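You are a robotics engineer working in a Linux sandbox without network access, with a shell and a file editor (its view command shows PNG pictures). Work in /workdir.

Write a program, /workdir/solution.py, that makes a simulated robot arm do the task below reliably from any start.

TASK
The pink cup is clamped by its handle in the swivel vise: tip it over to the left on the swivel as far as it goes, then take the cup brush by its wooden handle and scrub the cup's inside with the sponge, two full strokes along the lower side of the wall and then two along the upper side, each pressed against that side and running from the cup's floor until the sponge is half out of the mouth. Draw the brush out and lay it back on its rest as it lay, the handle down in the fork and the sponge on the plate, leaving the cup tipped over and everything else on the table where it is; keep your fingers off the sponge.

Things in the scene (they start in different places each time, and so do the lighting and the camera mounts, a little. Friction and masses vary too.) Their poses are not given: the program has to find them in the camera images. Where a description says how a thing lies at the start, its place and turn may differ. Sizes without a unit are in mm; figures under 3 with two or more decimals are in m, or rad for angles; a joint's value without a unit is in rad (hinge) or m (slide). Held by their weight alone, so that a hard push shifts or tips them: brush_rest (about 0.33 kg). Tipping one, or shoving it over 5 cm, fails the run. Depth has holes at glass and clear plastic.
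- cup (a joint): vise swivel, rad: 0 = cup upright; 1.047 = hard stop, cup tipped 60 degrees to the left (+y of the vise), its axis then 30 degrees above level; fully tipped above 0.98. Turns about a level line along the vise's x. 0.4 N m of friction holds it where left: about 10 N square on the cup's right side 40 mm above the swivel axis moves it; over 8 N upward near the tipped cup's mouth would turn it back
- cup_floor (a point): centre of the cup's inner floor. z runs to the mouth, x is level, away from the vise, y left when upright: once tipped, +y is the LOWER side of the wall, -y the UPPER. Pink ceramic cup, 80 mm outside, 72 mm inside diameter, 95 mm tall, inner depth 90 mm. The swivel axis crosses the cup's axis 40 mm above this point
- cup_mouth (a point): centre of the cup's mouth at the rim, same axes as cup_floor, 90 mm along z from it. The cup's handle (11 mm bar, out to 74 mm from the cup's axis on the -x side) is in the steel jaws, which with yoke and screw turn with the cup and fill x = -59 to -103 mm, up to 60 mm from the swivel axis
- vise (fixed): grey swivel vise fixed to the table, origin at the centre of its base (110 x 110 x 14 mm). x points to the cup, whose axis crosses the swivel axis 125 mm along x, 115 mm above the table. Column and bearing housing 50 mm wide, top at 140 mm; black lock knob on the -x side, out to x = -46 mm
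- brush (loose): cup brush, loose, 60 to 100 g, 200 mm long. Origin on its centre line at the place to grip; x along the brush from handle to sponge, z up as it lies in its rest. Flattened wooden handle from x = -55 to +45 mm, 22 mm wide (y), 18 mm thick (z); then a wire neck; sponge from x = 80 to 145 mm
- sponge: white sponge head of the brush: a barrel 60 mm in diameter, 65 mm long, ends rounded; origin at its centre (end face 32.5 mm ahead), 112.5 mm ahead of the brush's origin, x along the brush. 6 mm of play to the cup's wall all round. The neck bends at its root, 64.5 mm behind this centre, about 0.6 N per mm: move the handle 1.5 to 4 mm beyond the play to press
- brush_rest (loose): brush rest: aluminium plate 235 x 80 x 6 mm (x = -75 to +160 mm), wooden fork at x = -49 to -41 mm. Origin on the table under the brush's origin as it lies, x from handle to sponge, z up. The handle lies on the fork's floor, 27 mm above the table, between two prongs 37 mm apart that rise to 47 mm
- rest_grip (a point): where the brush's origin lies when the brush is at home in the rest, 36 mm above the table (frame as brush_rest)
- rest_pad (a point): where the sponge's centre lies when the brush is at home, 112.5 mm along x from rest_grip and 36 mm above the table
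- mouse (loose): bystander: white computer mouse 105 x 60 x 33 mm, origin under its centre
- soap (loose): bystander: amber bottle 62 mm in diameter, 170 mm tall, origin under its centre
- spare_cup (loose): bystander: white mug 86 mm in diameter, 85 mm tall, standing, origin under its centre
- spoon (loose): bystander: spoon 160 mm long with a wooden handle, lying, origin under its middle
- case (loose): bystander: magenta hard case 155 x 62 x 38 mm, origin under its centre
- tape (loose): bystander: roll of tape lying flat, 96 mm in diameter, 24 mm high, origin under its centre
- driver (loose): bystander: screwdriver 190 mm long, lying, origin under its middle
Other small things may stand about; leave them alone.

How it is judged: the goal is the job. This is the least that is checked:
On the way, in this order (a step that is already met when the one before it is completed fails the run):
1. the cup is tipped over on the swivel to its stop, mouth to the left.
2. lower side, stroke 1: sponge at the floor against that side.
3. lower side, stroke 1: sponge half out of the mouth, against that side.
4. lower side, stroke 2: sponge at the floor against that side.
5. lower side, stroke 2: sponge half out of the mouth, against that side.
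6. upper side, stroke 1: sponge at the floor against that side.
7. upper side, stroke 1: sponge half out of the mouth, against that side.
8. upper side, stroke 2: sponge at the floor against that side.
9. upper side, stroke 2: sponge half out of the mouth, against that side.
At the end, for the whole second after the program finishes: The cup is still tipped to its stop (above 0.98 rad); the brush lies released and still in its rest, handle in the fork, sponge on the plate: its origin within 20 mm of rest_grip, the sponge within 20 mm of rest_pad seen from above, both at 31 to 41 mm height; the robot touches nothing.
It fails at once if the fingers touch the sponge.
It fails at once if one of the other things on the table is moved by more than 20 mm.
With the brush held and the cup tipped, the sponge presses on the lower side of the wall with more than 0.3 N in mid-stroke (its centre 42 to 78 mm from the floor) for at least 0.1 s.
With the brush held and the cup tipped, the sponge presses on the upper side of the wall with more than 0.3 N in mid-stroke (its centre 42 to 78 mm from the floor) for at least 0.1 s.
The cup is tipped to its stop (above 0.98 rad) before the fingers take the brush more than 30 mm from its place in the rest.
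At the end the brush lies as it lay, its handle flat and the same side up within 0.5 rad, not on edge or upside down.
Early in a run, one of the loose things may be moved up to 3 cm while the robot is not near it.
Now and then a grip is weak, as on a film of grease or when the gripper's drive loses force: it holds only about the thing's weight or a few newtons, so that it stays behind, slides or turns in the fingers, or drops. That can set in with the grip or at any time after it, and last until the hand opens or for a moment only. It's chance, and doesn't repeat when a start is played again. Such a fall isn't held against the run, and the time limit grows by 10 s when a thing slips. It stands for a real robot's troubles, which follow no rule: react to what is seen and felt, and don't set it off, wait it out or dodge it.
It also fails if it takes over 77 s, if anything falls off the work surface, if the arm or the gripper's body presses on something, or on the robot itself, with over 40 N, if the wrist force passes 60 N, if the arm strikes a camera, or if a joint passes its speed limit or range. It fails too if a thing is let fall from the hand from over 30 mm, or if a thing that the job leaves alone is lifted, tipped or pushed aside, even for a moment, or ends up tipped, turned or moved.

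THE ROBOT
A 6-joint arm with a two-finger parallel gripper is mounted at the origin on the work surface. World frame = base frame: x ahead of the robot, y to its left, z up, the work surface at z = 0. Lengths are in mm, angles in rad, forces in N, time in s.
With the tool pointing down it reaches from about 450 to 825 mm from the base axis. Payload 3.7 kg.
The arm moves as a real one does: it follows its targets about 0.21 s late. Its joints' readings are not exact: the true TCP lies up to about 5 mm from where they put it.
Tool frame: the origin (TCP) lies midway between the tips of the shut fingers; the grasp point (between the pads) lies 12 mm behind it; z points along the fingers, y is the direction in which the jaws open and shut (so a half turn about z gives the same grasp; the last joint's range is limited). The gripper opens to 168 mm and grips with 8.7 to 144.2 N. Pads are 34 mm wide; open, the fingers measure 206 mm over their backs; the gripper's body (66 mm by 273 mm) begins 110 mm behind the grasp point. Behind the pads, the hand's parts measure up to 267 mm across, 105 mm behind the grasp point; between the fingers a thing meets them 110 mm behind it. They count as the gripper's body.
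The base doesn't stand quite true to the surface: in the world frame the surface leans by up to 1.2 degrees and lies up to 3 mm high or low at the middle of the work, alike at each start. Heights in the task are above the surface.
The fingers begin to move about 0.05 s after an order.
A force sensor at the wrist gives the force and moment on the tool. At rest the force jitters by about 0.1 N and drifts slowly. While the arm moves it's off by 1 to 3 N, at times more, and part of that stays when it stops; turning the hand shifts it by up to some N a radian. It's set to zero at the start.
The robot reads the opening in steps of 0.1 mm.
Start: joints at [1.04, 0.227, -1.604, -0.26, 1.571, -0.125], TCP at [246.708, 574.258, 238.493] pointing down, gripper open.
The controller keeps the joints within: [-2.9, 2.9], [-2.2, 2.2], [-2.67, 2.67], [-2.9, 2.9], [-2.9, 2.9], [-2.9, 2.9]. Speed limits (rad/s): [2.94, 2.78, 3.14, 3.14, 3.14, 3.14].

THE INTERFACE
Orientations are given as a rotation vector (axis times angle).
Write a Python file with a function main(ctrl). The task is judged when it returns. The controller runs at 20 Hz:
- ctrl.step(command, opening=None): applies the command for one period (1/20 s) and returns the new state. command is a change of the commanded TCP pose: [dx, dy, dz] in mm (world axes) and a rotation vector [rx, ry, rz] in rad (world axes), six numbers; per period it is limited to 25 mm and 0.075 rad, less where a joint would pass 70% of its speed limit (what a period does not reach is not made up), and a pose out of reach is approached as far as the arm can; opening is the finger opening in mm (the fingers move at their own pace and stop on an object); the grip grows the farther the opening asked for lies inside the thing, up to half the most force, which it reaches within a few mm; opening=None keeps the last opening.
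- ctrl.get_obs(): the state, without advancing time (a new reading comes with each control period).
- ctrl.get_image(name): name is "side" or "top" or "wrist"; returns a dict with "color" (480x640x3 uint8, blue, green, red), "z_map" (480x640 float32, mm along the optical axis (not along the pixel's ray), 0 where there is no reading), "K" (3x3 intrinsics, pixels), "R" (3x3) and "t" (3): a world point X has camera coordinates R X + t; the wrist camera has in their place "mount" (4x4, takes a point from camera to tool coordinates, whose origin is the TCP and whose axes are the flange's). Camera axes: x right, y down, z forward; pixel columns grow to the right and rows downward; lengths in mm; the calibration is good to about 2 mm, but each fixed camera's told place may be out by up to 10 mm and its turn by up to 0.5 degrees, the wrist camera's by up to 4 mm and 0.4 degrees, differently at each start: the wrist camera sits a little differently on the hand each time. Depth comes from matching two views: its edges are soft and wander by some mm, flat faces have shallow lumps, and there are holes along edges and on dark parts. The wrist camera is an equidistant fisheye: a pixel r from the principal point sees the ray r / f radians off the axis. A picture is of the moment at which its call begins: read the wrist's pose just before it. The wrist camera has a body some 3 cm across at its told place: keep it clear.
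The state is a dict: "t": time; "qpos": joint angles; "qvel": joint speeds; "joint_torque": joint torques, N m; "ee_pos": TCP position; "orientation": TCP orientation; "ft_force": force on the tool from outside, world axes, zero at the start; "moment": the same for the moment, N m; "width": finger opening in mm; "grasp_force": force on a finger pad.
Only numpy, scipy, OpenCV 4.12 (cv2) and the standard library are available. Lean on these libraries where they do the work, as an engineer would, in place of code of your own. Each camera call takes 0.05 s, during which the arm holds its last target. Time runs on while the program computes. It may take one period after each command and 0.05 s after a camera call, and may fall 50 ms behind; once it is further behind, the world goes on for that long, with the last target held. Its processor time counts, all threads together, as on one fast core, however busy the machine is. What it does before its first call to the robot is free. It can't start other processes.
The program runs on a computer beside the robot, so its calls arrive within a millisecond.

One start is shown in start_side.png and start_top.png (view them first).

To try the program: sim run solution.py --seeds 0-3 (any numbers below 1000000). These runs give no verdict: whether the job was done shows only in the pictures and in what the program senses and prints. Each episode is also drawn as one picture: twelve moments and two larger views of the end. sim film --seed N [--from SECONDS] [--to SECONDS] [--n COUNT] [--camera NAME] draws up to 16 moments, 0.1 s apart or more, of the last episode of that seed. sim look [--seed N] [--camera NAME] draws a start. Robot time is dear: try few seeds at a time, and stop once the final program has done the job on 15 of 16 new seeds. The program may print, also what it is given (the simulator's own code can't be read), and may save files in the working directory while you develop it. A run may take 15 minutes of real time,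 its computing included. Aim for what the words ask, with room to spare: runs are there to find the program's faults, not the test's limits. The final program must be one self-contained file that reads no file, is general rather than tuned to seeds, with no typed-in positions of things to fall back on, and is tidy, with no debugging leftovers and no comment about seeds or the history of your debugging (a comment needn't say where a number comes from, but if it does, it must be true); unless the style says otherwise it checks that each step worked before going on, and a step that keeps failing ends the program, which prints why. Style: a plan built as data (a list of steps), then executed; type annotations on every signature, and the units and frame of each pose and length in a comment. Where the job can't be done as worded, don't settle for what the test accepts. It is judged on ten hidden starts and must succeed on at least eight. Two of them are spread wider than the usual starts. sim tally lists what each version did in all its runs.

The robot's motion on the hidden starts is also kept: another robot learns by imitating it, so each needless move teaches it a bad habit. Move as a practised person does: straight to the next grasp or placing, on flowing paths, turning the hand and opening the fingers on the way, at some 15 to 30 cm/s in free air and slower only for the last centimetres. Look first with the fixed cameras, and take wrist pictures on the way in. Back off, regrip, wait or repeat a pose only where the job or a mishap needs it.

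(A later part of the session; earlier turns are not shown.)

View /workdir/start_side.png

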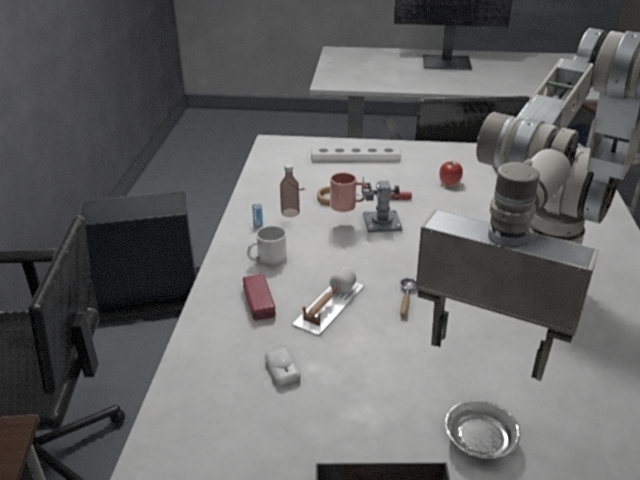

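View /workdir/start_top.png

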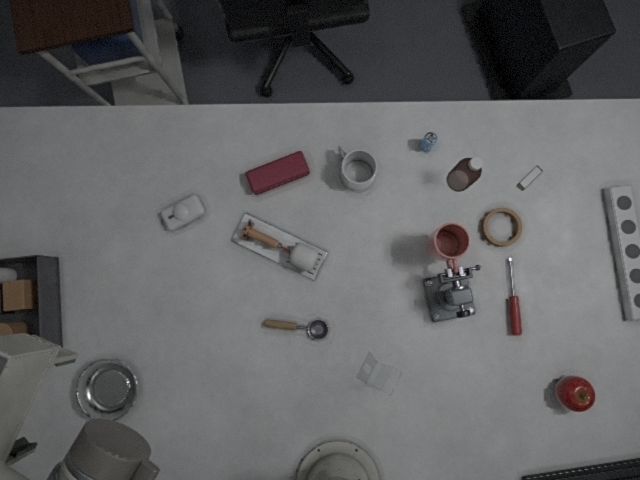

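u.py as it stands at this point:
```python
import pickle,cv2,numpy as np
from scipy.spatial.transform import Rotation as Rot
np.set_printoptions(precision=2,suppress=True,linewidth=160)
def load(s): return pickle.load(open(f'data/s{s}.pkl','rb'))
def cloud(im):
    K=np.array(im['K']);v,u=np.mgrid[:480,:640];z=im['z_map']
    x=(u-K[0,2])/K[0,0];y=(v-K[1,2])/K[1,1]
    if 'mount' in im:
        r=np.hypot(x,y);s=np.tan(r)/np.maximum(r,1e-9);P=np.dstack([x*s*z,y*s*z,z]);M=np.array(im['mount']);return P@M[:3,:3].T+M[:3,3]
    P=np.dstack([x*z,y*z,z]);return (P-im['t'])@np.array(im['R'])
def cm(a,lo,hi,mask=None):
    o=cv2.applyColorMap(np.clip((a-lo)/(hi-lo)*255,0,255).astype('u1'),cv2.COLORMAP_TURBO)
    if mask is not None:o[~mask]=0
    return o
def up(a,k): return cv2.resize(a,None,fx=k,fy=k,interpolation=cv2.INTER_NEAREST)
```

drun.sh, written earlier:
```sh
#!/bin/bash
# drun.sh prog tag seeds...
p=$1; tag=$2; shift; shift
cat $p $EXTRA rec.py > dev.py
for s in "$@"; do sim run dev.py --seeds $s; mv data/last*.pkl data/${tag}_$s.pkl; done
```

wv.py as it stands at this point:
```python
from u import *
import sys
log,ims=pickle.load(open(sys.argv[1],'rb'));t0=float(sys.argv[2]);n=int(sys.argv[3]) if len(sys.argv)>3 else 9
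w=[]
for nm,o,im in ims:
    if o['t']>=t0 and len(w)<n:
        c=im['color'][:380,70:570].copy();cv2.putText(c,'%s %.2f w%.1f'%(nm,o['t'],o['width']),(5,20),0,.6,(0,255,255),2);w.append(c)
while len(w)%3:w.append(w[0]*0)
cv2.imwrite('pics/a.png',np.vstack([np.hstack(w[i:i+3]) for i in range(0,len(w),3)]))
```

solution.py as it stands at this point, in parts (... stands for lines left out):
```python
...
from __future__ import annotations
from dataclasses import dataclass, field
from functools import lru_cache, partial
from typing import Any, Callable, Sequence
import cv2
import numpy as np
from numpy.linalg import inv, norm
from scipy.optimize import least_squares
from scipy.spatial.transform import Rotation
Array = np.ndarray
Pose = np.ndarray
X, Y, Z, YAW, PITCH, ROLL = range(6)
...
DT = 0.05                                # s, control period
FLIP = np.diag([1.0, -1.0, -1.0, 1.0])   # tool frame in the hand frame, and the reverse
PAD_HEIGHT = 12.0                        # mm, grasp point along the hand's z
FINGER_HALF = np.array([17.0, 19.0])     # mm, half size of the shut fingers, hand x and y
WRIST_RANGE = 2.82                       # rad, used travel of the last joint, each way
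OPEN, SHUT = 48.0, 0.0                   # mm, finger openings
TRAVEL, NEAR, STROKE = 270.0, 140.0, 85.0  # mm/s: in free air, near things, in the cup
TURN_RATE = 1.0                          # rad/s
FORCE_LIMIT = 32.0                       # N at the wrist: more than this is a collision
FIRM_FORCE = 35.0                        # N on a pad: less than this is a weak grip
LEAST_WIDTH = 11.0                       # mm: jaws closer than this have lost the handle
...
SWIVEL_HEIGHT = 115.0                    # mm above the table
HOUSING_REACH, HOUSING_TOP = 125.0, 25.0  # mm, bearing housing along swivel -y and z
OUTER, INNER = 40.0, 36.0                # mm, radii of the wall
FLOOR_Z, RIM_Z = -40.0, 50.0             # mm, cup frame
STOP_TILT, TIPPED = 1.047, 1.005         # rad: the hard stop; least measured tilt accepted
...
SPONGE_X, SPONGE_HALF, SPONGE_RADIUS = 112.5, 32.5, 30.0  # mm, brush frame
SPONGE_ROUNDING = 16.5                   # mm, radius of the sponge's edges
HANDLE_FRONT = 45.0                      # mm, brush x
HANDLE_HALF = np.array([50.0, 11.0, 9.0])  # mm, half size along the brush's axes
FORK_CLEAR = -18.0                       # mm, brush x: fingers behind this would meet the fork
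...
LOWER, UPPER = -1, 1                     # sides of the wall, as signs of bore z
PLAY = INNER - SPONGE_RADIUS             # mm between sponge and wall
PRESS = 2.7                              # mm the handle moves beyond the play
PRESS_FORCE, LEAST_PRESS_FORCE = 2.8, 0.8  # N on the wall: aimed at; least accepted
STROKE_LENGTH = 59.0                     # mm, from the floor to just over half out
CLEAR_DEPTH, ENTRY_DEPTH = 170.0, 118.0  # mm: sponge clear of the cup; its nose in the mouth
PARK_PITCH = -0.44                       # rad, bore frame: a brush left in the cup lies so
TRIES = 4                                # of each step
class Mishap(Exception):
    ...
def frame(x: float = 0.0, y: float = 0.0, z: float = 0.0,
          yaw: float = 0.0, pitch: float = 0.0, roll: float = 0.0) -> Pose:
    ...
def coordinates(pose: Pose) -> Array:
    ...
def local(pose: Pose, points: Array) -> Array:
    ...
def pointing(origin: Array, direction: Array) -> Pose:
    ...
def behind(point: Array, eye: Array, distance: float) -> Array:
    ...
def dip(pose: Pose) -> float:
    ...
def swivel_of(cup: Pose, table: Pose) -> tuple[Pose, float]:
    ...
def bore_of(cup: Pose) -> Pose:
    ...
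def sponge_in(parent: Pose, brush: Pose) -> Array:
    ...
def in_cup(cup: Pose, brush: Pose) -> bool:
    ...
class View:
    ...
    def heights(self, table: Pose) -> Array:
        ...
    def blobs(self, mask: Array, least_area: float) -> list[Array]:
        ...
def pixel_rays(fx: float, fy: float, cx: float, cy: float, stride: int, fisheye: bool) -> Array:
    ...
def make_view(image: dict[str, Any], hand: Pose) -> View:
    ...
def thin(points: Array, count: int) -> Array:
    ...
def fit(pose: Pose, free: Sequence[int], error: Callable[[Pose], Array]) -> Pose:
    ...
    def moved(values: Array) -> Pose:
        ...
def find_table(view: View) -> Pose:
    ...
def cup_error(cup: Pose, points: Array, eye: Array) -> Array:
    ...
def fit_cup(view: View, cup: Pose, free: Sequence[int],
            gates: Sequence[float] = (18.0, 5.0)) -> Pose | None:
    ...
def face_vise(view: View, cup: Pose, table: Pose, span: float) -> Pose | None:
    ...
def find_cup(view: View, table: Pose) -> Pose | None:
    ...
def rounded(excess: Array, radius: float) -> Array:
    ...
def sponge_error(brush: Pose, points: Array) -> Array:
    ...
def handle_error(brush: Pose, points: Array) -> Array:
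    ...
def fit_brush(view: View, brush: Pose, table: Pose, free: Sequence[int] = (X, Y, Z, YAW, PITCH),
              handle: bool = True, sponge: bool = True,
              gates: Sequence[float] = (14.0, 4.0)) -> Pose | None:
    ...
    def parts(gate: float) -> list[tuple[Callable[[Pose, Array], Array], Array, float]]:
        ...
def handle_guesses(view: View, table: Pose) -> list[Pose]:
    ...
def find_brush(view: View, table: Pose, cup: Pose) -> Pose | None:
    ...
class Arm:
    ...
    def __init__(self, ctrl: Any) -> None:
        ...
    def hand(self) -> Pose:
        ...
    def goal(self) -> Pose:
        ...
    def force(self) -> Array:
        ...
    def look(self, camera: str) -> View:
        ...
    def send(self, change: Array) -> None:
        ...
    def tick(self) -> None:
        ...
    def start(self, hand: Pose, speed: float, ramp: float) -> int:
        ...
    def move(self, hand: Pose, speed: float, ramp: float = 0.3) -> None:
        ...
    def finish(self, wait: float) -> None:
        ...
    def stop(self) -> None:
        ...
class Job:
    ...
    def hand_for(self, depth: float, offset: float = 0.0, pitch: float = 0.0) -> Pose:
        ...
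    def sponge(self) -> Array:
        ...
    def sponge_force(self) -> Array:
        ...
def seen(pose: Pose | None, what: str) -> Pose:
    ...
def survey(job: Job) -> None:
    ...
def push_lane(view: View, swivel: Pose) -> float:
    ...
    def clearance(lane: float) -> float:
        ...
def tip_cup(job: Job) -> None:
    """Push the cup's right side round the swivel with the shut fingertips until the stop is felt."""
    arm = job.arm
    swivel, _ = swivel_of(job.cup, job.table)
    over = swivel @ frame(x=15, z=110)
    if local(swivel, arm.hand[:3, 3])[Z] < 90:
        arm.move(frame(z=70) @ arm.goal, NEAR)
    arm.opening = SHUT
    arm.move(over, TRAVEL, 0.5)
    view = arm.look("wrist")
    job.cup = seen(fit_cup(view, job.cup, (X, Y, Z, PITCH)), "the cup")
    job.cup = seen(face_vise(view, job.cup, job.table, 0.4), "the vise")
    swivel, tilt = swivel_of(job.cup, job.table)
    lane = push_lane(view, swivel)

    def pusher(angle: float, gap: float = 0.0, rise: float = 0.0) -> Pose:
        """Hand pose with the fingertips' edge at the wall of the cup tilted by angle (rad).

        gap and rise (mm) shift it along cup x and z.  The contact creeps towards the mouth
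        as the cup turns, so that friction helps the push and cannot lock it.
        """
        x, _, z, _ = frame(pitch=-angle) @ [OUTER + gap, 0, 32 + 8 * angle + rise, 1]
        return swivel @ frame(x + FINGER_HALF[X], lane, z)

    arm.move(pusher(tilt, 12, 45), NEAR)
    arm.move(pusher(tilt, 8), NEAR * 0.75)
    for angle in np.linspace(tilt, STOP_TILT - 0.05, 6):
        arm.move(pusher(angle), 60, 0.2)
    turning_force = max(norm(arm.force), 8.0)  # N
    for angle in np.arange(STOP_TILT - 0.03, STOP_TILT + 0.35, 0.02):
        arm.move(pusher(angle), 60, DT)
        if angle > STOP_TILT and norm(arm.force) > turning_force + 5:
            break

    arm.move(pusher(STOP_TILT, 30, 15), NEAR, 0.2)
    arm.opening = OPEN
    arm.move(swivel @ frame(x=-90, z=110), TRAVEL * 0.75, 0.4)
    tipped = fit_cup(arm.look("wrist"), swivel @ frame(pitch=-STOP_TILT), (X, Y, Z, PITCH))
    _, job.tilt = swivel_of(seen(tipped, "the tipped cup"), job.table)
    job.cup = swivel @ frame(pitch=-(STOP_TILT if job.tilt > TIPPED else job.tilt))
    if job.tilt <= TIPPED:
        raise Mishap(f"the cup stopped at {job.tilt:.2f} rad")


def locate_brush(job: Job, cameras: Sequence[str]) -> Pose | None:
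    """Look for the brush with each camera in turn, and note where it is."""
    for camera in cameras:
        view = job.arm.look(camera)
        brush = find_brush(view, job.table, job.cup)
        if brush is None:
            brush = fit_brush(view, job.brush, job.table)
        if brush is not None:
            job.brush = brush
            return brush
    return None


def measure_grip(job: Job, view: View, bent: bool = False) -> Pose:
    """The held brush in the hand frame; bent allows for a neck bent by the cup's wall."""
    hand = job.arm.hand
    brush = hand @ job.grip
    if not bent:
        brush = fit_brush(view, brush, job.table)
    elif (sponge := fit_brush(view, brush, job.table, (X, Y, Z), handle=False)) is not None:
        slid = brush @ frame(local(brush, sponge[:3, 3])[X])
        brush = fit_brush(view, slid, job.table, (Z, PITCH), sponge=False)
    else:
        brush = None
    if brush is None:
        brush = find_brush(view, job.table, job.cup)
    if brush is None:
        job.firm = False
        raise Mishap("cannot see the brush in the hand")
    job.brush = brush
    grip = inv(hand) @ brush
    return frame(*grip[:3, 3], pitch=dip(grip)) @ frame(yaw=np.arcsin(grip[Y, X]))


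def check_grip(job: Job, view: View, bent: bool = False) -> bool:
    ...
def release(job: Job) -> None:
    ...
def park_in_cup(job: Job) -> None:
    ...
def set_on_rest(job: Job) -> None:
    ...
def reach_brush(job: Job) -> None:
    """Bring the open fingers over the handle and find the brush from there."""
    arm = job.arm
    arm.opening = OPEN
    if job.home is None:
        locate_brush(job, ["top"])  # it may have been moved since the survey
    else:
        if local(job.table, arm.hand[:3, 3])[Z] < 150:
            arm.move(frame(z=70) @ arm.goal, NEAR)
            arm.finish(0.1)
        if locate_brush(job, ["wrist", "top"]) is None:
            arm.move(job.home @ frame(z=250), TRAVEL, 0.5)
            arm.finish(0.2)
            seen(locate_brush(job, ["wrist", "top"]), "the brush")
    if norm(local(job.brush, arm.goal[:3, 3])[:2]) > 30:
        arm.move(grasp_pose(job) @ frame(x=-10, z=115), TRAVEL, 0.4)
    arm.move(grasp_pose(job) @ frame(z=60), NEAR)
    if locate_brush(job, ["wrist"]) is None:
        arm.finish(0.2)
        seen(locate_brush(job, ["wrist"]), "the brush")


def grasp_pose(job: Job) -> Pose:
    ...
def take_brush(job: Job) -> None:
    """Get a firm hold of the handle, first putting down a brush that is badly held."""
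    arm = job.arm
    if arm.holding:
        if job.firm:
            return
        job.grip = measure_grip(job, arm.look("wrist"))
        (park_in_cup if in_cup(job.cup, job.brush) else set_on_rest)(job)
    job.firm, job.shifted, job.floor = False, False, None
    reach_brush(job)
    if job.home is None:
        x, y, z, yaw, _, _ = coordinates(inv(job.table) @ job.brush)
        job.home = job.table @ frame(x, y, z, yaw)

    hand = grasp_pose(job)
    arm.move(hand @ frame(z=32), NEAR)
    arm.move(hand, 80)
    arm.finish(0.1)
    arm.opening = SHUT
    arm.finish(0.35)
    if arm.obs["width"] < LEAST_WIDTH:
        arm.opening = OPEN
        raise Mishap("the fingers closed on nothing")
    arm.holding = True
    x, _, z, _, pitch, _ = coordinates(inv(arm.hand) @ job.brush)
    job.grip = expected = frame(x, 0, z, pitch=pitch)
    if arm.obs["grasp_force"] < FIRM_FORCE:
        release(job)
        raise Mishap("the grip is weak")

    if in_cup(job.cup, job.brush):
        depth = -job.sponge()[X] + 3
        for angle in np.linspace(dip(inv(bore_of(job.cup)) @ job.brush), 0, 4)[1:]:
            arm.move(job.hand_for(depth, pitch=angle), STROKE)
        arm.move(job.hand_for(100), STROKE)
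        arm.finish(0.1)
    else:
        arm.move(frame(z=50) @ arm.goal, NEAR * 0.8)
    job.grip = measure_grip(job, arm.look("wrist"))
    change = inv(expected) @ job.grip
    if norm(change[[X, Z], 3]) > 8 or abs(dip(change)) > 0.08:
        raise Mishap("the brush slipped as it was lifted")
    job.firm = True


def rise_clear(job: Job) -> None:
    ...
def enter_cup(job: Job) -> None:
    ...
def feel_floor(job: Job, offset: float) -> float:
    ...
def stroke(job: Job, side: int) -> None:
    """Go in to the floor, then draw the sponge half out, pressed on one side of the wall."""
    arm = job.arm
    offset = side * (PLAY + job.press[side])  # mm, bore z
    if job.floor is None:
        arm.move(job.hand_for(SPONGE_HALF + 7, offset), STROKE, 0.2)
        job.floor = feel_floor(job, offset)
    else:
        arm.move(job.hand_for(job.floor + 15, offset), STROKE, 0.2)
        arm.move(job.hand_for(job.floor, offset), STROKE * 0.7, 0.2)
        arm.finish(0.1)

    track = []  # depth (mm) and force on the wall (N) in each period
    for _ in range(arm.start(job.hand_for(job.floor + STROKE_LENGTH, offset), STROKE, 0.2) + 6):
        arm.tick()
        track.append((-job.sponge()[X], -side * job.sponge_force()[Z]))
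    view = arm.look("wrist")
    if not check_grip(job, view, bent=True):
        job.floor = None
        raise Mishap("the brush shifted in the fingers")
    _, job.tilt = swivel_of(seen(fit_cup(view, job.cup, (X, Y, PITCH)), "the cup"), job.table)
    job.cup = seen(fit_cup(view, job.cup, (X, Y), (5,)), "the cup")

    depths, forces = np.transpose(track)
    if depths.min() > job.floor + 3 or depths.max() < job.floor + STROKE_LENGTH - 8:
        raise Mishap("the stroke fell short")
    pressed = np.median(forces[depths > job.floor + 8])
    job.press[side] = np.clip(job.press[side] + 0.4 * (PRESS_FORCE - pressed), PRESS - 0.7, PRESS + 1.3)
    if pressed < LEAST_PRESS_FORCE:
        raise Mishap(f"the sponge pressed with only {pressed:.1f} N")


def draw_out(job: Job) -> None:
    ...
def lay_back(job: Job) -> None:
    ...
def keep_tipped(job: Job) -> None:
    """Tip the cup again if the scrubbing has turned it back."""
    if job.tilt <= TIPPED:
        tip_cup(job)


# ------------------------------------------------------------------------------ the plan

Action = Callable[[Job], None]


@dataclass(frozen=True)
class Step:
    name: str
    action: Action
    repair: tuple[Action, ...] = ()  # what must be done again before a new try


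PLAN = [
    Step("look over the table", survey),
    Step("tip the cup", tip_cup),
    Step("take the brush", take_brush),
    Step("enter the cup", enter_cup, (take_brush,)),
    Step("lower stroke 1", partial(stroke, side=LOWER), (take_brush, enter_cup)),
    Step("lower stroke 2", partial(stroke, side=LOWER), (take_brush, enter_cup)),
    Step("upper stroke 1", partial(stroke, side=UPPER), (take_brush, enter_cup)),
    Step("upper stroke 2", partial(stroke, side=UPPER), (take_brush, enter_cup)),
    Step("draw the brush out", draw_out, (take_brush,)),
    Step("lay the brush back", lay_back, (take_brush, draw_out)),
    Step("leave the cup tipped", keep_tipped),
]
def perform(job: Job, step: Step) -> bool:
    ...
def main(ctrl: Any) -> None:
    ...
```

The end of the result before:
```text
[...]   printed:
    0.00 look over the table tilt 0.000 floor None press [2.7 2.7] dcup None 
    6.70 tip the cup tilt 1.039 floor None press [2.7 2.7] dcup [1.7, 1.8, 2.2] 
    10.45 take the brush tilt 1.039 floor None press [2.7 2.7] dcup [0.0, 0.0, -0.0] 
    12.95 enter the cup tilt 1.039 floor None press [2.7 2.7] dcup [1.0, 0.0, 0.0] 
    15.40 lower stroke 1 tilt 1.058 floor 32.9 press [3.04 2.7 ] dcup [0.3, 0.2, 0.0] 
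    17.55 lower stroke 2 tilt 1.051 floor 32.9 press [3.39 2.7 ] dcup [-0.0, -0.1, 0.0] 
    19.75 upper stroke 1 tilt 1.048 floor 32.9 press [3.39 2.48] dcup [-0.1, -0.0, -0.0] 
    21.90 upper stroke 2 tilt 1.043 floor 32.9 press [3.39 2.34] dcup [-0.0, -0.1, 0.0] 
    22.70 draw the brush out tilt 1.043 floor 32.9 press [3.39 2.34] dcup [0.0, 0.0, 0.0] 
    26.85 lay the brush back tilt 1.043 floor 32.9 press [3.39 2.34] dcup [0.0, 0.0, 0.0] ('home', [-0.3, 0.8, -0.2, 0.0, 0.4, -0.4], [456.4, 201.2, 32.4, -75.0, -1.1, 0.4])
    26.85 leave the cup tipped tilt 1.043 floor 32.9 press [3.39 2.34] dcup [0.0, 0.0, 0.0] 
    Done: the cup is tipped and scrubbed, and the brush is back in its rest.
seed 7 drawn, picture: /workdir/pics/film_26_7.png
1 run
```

```bash
cd /workdir; cat > pl.py <<'E'
from u import *
import sys
out=[]
for f in sys.argv[1:]:
    log,ims=pickle.load(open(f,'rb'));o=np.full((300,1800,3),255,'u1')
    t=np.array([l[2]['t'] for l in log]);p=np.array([l[2]['ee_pos'] for l in log]);F=np.array([np.linalg.norm(l[2]['ft_force']) for l in log])
    v=np.r_[0,np.linalg.norm(np.diff(p,axis=0),axis=1)/np.diff(t)];k=1780/max(30,t[-1])
    for s in range(0,int(t[-1])+1,2):cv2.line(o,(int(s*k),0),(int(s*k),300),(225,225,225));cv2.putText(o,str(s),(int(s*k),12),0,.4,(0,0,0))
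    for y in(90,190,290):cv2.line(o,(0,y),(1800,y),(200,200,200))
    for a,c in((v,(255,0,0)),(F*10,(0,0,255)),(p[:,2],(0,160,0)),(np.array([l[2]['grasp_force'] for l in log]),(0,200,255))):cv2.polylines(o,[np.c_[t*k,290-a].astype('i4')],False,c,1,16)
    out.append(o)
cv2.imwrite('pics/a.png',np.vstack(out))
E
python3 pl.py data/a_4.pkl data/a_1.pkl data/a_9.pkl data/a_7.pkl
```

View /workdir/pics/a.png

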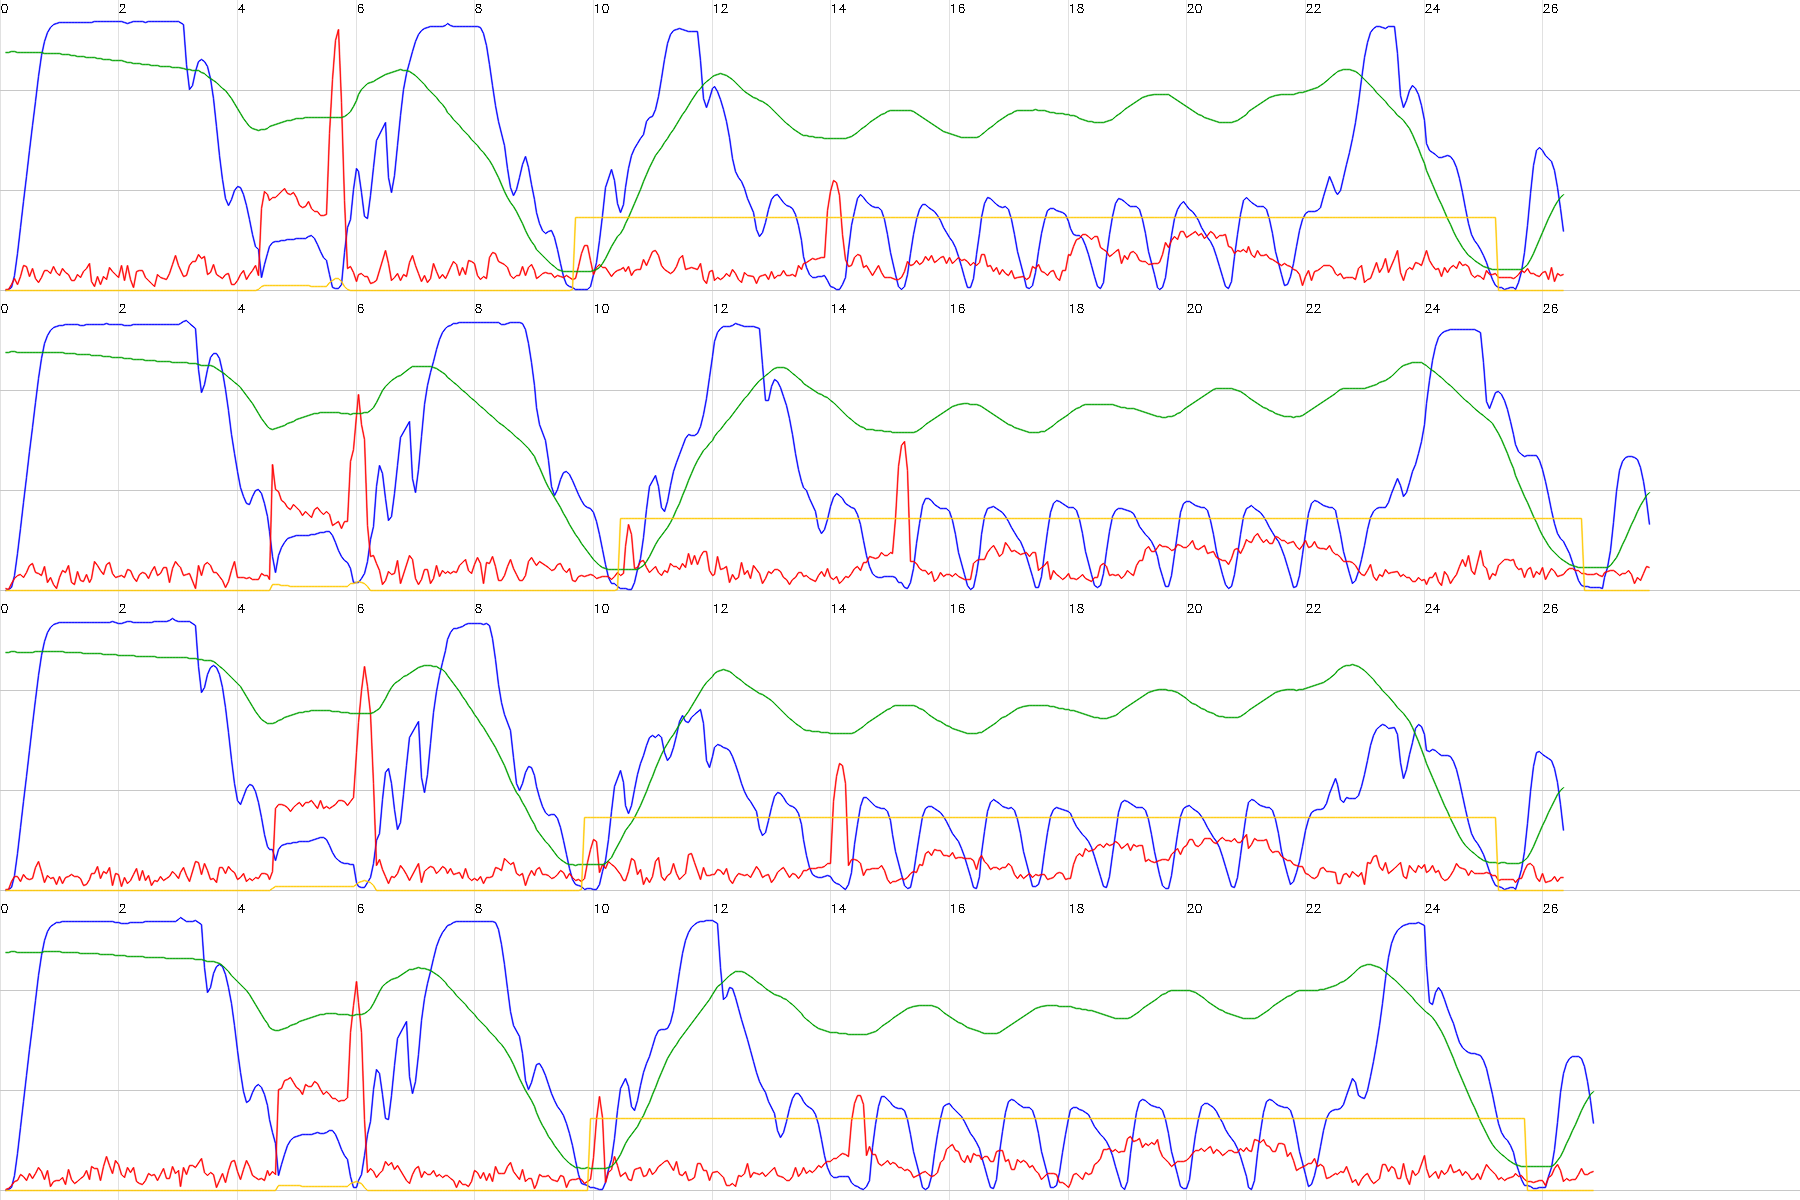

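```bash
cd /workdir; python3 - <<'E'
s=open('solution.py').read()
a=s.index('    for angle in np.linspace(tilt, STOP_TILT - 0.05, 6)');b=s.index('def locate_brush')
s=s[:a]+'''    for angle in np.linspace(tilt, STOP_TILT - 0.13, 6):
        arm.move(pusher(angle), 60, 0.2)
    turning_force = max(norm(arm.force), 8.0)  # N
    for angle in np.arange(STOP_TILT - 0.115, STOP_TILT + 0.35, 0.015):
        arm.move(pusher(angle), 60, DT)
        if norm(arm.force) > turning_force + 5:
            break
    job.cup = swivel @ frame(pitch=-STOP_TILT)
    arm.move(arm.goal @ frame(x=6, z=35), NEAR, 0.15)


def confirm_tipped(job: Job) -> None:
    """Measure the cup's tilt while the hand leaves it."""
    arm = job.arm
    swivel, _ = swivel_of(job.cup, job.table)
    arm.opening = OPEN
    arm.move(swivel @ frame(x=-90, z=110), TRAVEL * 0.75, 0.4)
    tipped = seen(fit_cup(arm.look("wrist"), job.cup, (X, Y, Z, PITCH)), "the tipped cup")
    _, job.tilt = swivel_of(tipped, job.table)
    if job.tilt <= TIPPED:
        job.cup = tipped
        raise Mishap(f"the cup stopped at {job.tilt:.2f} rad")


'''+s[b:]
s=s.replace('''def measure_grip''','''def update_brush(job: Job) -> None:
    """The brush may have been moved since the survey."""
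    locate_brush(job, ["top"])


def measure_grip''')
s=s.replace('''    if job.home is None:
        locate_brush(job, ["top"])  # it may have been moved since the survey
    else:
''','''    if job.home is not None:  # it has been handled, and may lie anywhere
''')
s=s.replace('''        tip_cup(job)
''','''        tip_cup(job)
        confirm_tipped(job)
''')
s=s.replace('''    Step("tip the cup", tip_cup),
''','''    Step("tip the cup", tip_cup),
    Step("look for the brush again", update_brush),
    Step("see that the cup is tipped", confirm_tipped, (tip_cup,)),
''')
s=s.replace("job.hand_for(job.floor, offset), STROKE * 0.7","job.hand_for(job.floor - 0.6, offset), STROKE * 0.7")
open('solution.py','w').write(s)
E
cat > slip.tpl <<'E'

# ---- development: loosen the fingers to imitate a weak grip ----
class _Loose:
    def __init__(s,c): s.c=c;s.t0=None;s.done=False;s.o=c.get_obs();s.on=False
    def fix(s,o):
        if s.on and _FAKE: o=dict(o);o['grasp_force']=72.
        return o
    def step(s,cmd,opening=None):
        t=s.o['t']
        if s.t0 is None and 15<s.o['width']<25 and s.o['grasp_force']>60: s.t0=t
        s.on=False
        if s.t0 is not None and not s.done and t>=s.t0+_AT:
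            if t>s.t0+_AT+_FOR or opening>30 or s.o['width']<15: s.done=True;print('   [loose until %.2f from %.2f]'%(t,s.t0+_AT))
            else: opening=_GAP;s.on=True
        s.o=s.c.step(cmd,opening);return s.fix(s.o)
    def get_obs(s): return s.fix(s.c.get_obs())
    def get_image(s,n): return s.c.get_image(n)
_m0=main
def main(c): _m0(_Loose(c))
E
cat > srun.sh <<'E'
#!/bin/bash
# srun.sh tag seed at for gap fake
(cat dbg.py; echo "_AT=$3;_FOR=$4;_GAP=$5;_FAKE=$6"; cat slip.tpl) > extra.py
EXTRA=extra.py ./drun.sh solution.py $1 $2 | sed 's/ tilt .* dcup \[[^]]*\]//'
E
chmod +x srun.sh; ./srun.sh w1 3 0.0 99 22.0 1; ./srun.sh w2 6 5.6 99 22.0 1
```

```text
seed 3: ran (35.16 s, 0.06 s of it while the program computed)
  peaks (forces smoothed over 0.04 s; joint_speed as a share of its limit): {'wrist_N': 17.87, 'joint_speed': 0.26}
  printed:
    0.00 look over the table tilt 0.000 floor None press [2.7 2.7] dcup None 
    7.05 tip the cup 
    7.05 look for the brush again 
    7.55 see that the cup is tipped 
       11.80 grip [0.2, 0.4, -1.3, 0.1, 1.0, 0.0]  22.0 72
    11.8 s, take the brush: the brush slipped as it was lifted
       12.25 grip [-6.1, 2.4, -24.2, -0.4, -0.0, 0.0]  22.0 72
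       12.30 grip [-6.1, 2.4, -24.1, -0.3, -0.0, 0.0]  22.0 72
       [loose until 12.95 from 11.30]
       16.25 grip [0.4, 0.6, 9.9, -0.1, 0.3, -0.0]  21.8 72
    16.25 take the brush 
       18.25 grip [0.5, 0.5, 9.9, -0.0, 0.2, -0.0]  21.8 72
       19.20 grip [0.7, -0.1, 9.9, 0.3, 0.2, 0.0]  21.8 72
    19.20 enter the cup 
       21.75 grip [0.5, -0.1, 10.0, 0.3, -0.1, -0.0] bent 21.8 72
    21.75 lower stroke 1 
       23.95 grip [0.7, -0.1, 10.0, 0.3, 0.1, 0.0] bent 21.8 72
    23.95 lower stroke 2 
       26.20 grip [0.6, -0.1, 10.0, 0.3, 0.4, 0.0] bent 21.8 72
    26.20 upper stroke 1 
       28.40 grip [0.4, -0.1, 10.0, 0.3, 0.3, 0.0] bent 21.8 72
    28.40 upper stroke 2 
       29.20 grip [0.7, 0.4, 10.0, -0.1, 0.3, -0.0]  21.8 72
    29.20 draw the brush out 
       30.80 grip [0.3, 0.7, 10.0, -0.1, 0.3, -0.0]  21.8 72
    33.75 lay the brush back ('home', [0.3, 0.9, -0.2, -0.0, 0.6, 0.2], [408.0, 312.4, 32.8, -73.8, -1.3, -0.2])
    33.75 leave the cup tipped 
    Done: the cup is tipped and scrubbed, and the brush is back in its rest.
seed 3 drawn, picture: /workdir/pics/film_27_3.png
1 run
seed 6: ran (37.32 s, 0.07 s of it while the program computed)
  peaks (forces smoothed over 0.04 s; joint_speed as a share of its limit): {'wrist_N': 17.01, 'joint_speed': 0.25}
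  printed:
    0.00 look over the table tilt 0.000 floor None press [2.7 2.7] dcup None 
    6.40 tip the cup 
    6.40 look for the brush again 
    6.90 see that the cup is tipped 
       10.90 grip [0.7, -0.3, 10.3, -0.0, 0.2, -0.0]  21.8 72
    10.90 take the brush 
       12.55 grip [0.7, -0.5, 10.3, 0.0, 0.0, 0.0]  21.8 72
       13.50 grip [0.7, -0.3, 10.3, 0.1, 0.1, 0.0]  21.8 72
    13.50 enter the cup 
       16.00 grip [0.4, -0.3, 10.2, 0.1, 0.1, 0.0] bent 21.8 72
    16.00 lower stroke 1 
       18.20 grip [11.8, -0.3, -11.4, 0.1, -20.7, -0.0] bent 22.0 72
    18.2 s, lower stroke 2: the grip is weak: the brush slid 24 mm and turned 0.36 rad
       18.65 grip [21.8, -7.7, -27.9, 3.8, -24.4, -1.6]  22.0 72
       [loose until 19.80 from 16.00]
       23.55 grip [1.3, -0.3, 10.6, -0.1, -0.2, 0.0]  21.9 71
       23.80 grip [1.7, -0.2, 10.7, -0.1, -0.2, 0.0]  21.9 71
       26.35 grip [0.9, -0.2, 10.6, -0.1, -0.3, 0.0] bent 21.9 71
    26.35 lower stroke 2 
       28.60 grip [1.1, -0.2, 10.7, -0.1, 0.2, -0.0] bent 21.9 71
    28.60 upper stroke 1 
       30.80 grip [1.2, -0.2, 10.6, -0.1, 0.1, -0.0] bent 21.9 71
    30.80 upper stroke 2 
       31.60 grip [1.1, -0.4, 10.7, 0.1, -0.1, -0.0]  21.9 71
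    31.60 draw the brush out 
       32.95 grip [0.9, -0.2, 10.7, -0.1, -0.0, 0.0]  21.9 71
    35.90 lay the brush back ('home', [-0.2, 0.3, -0.2, -0.1, 0.6, -0.1], [463.5, 310.2, 33.3, -78.0, -1.4, 0.1])
    35.90 leave the cup tipped 
    Done: the cup is tipped and scrubbed, and the brush is back in its rest.
seed 6 drawn, picture: /workdir/pics/film_28_6.png
1 run
```

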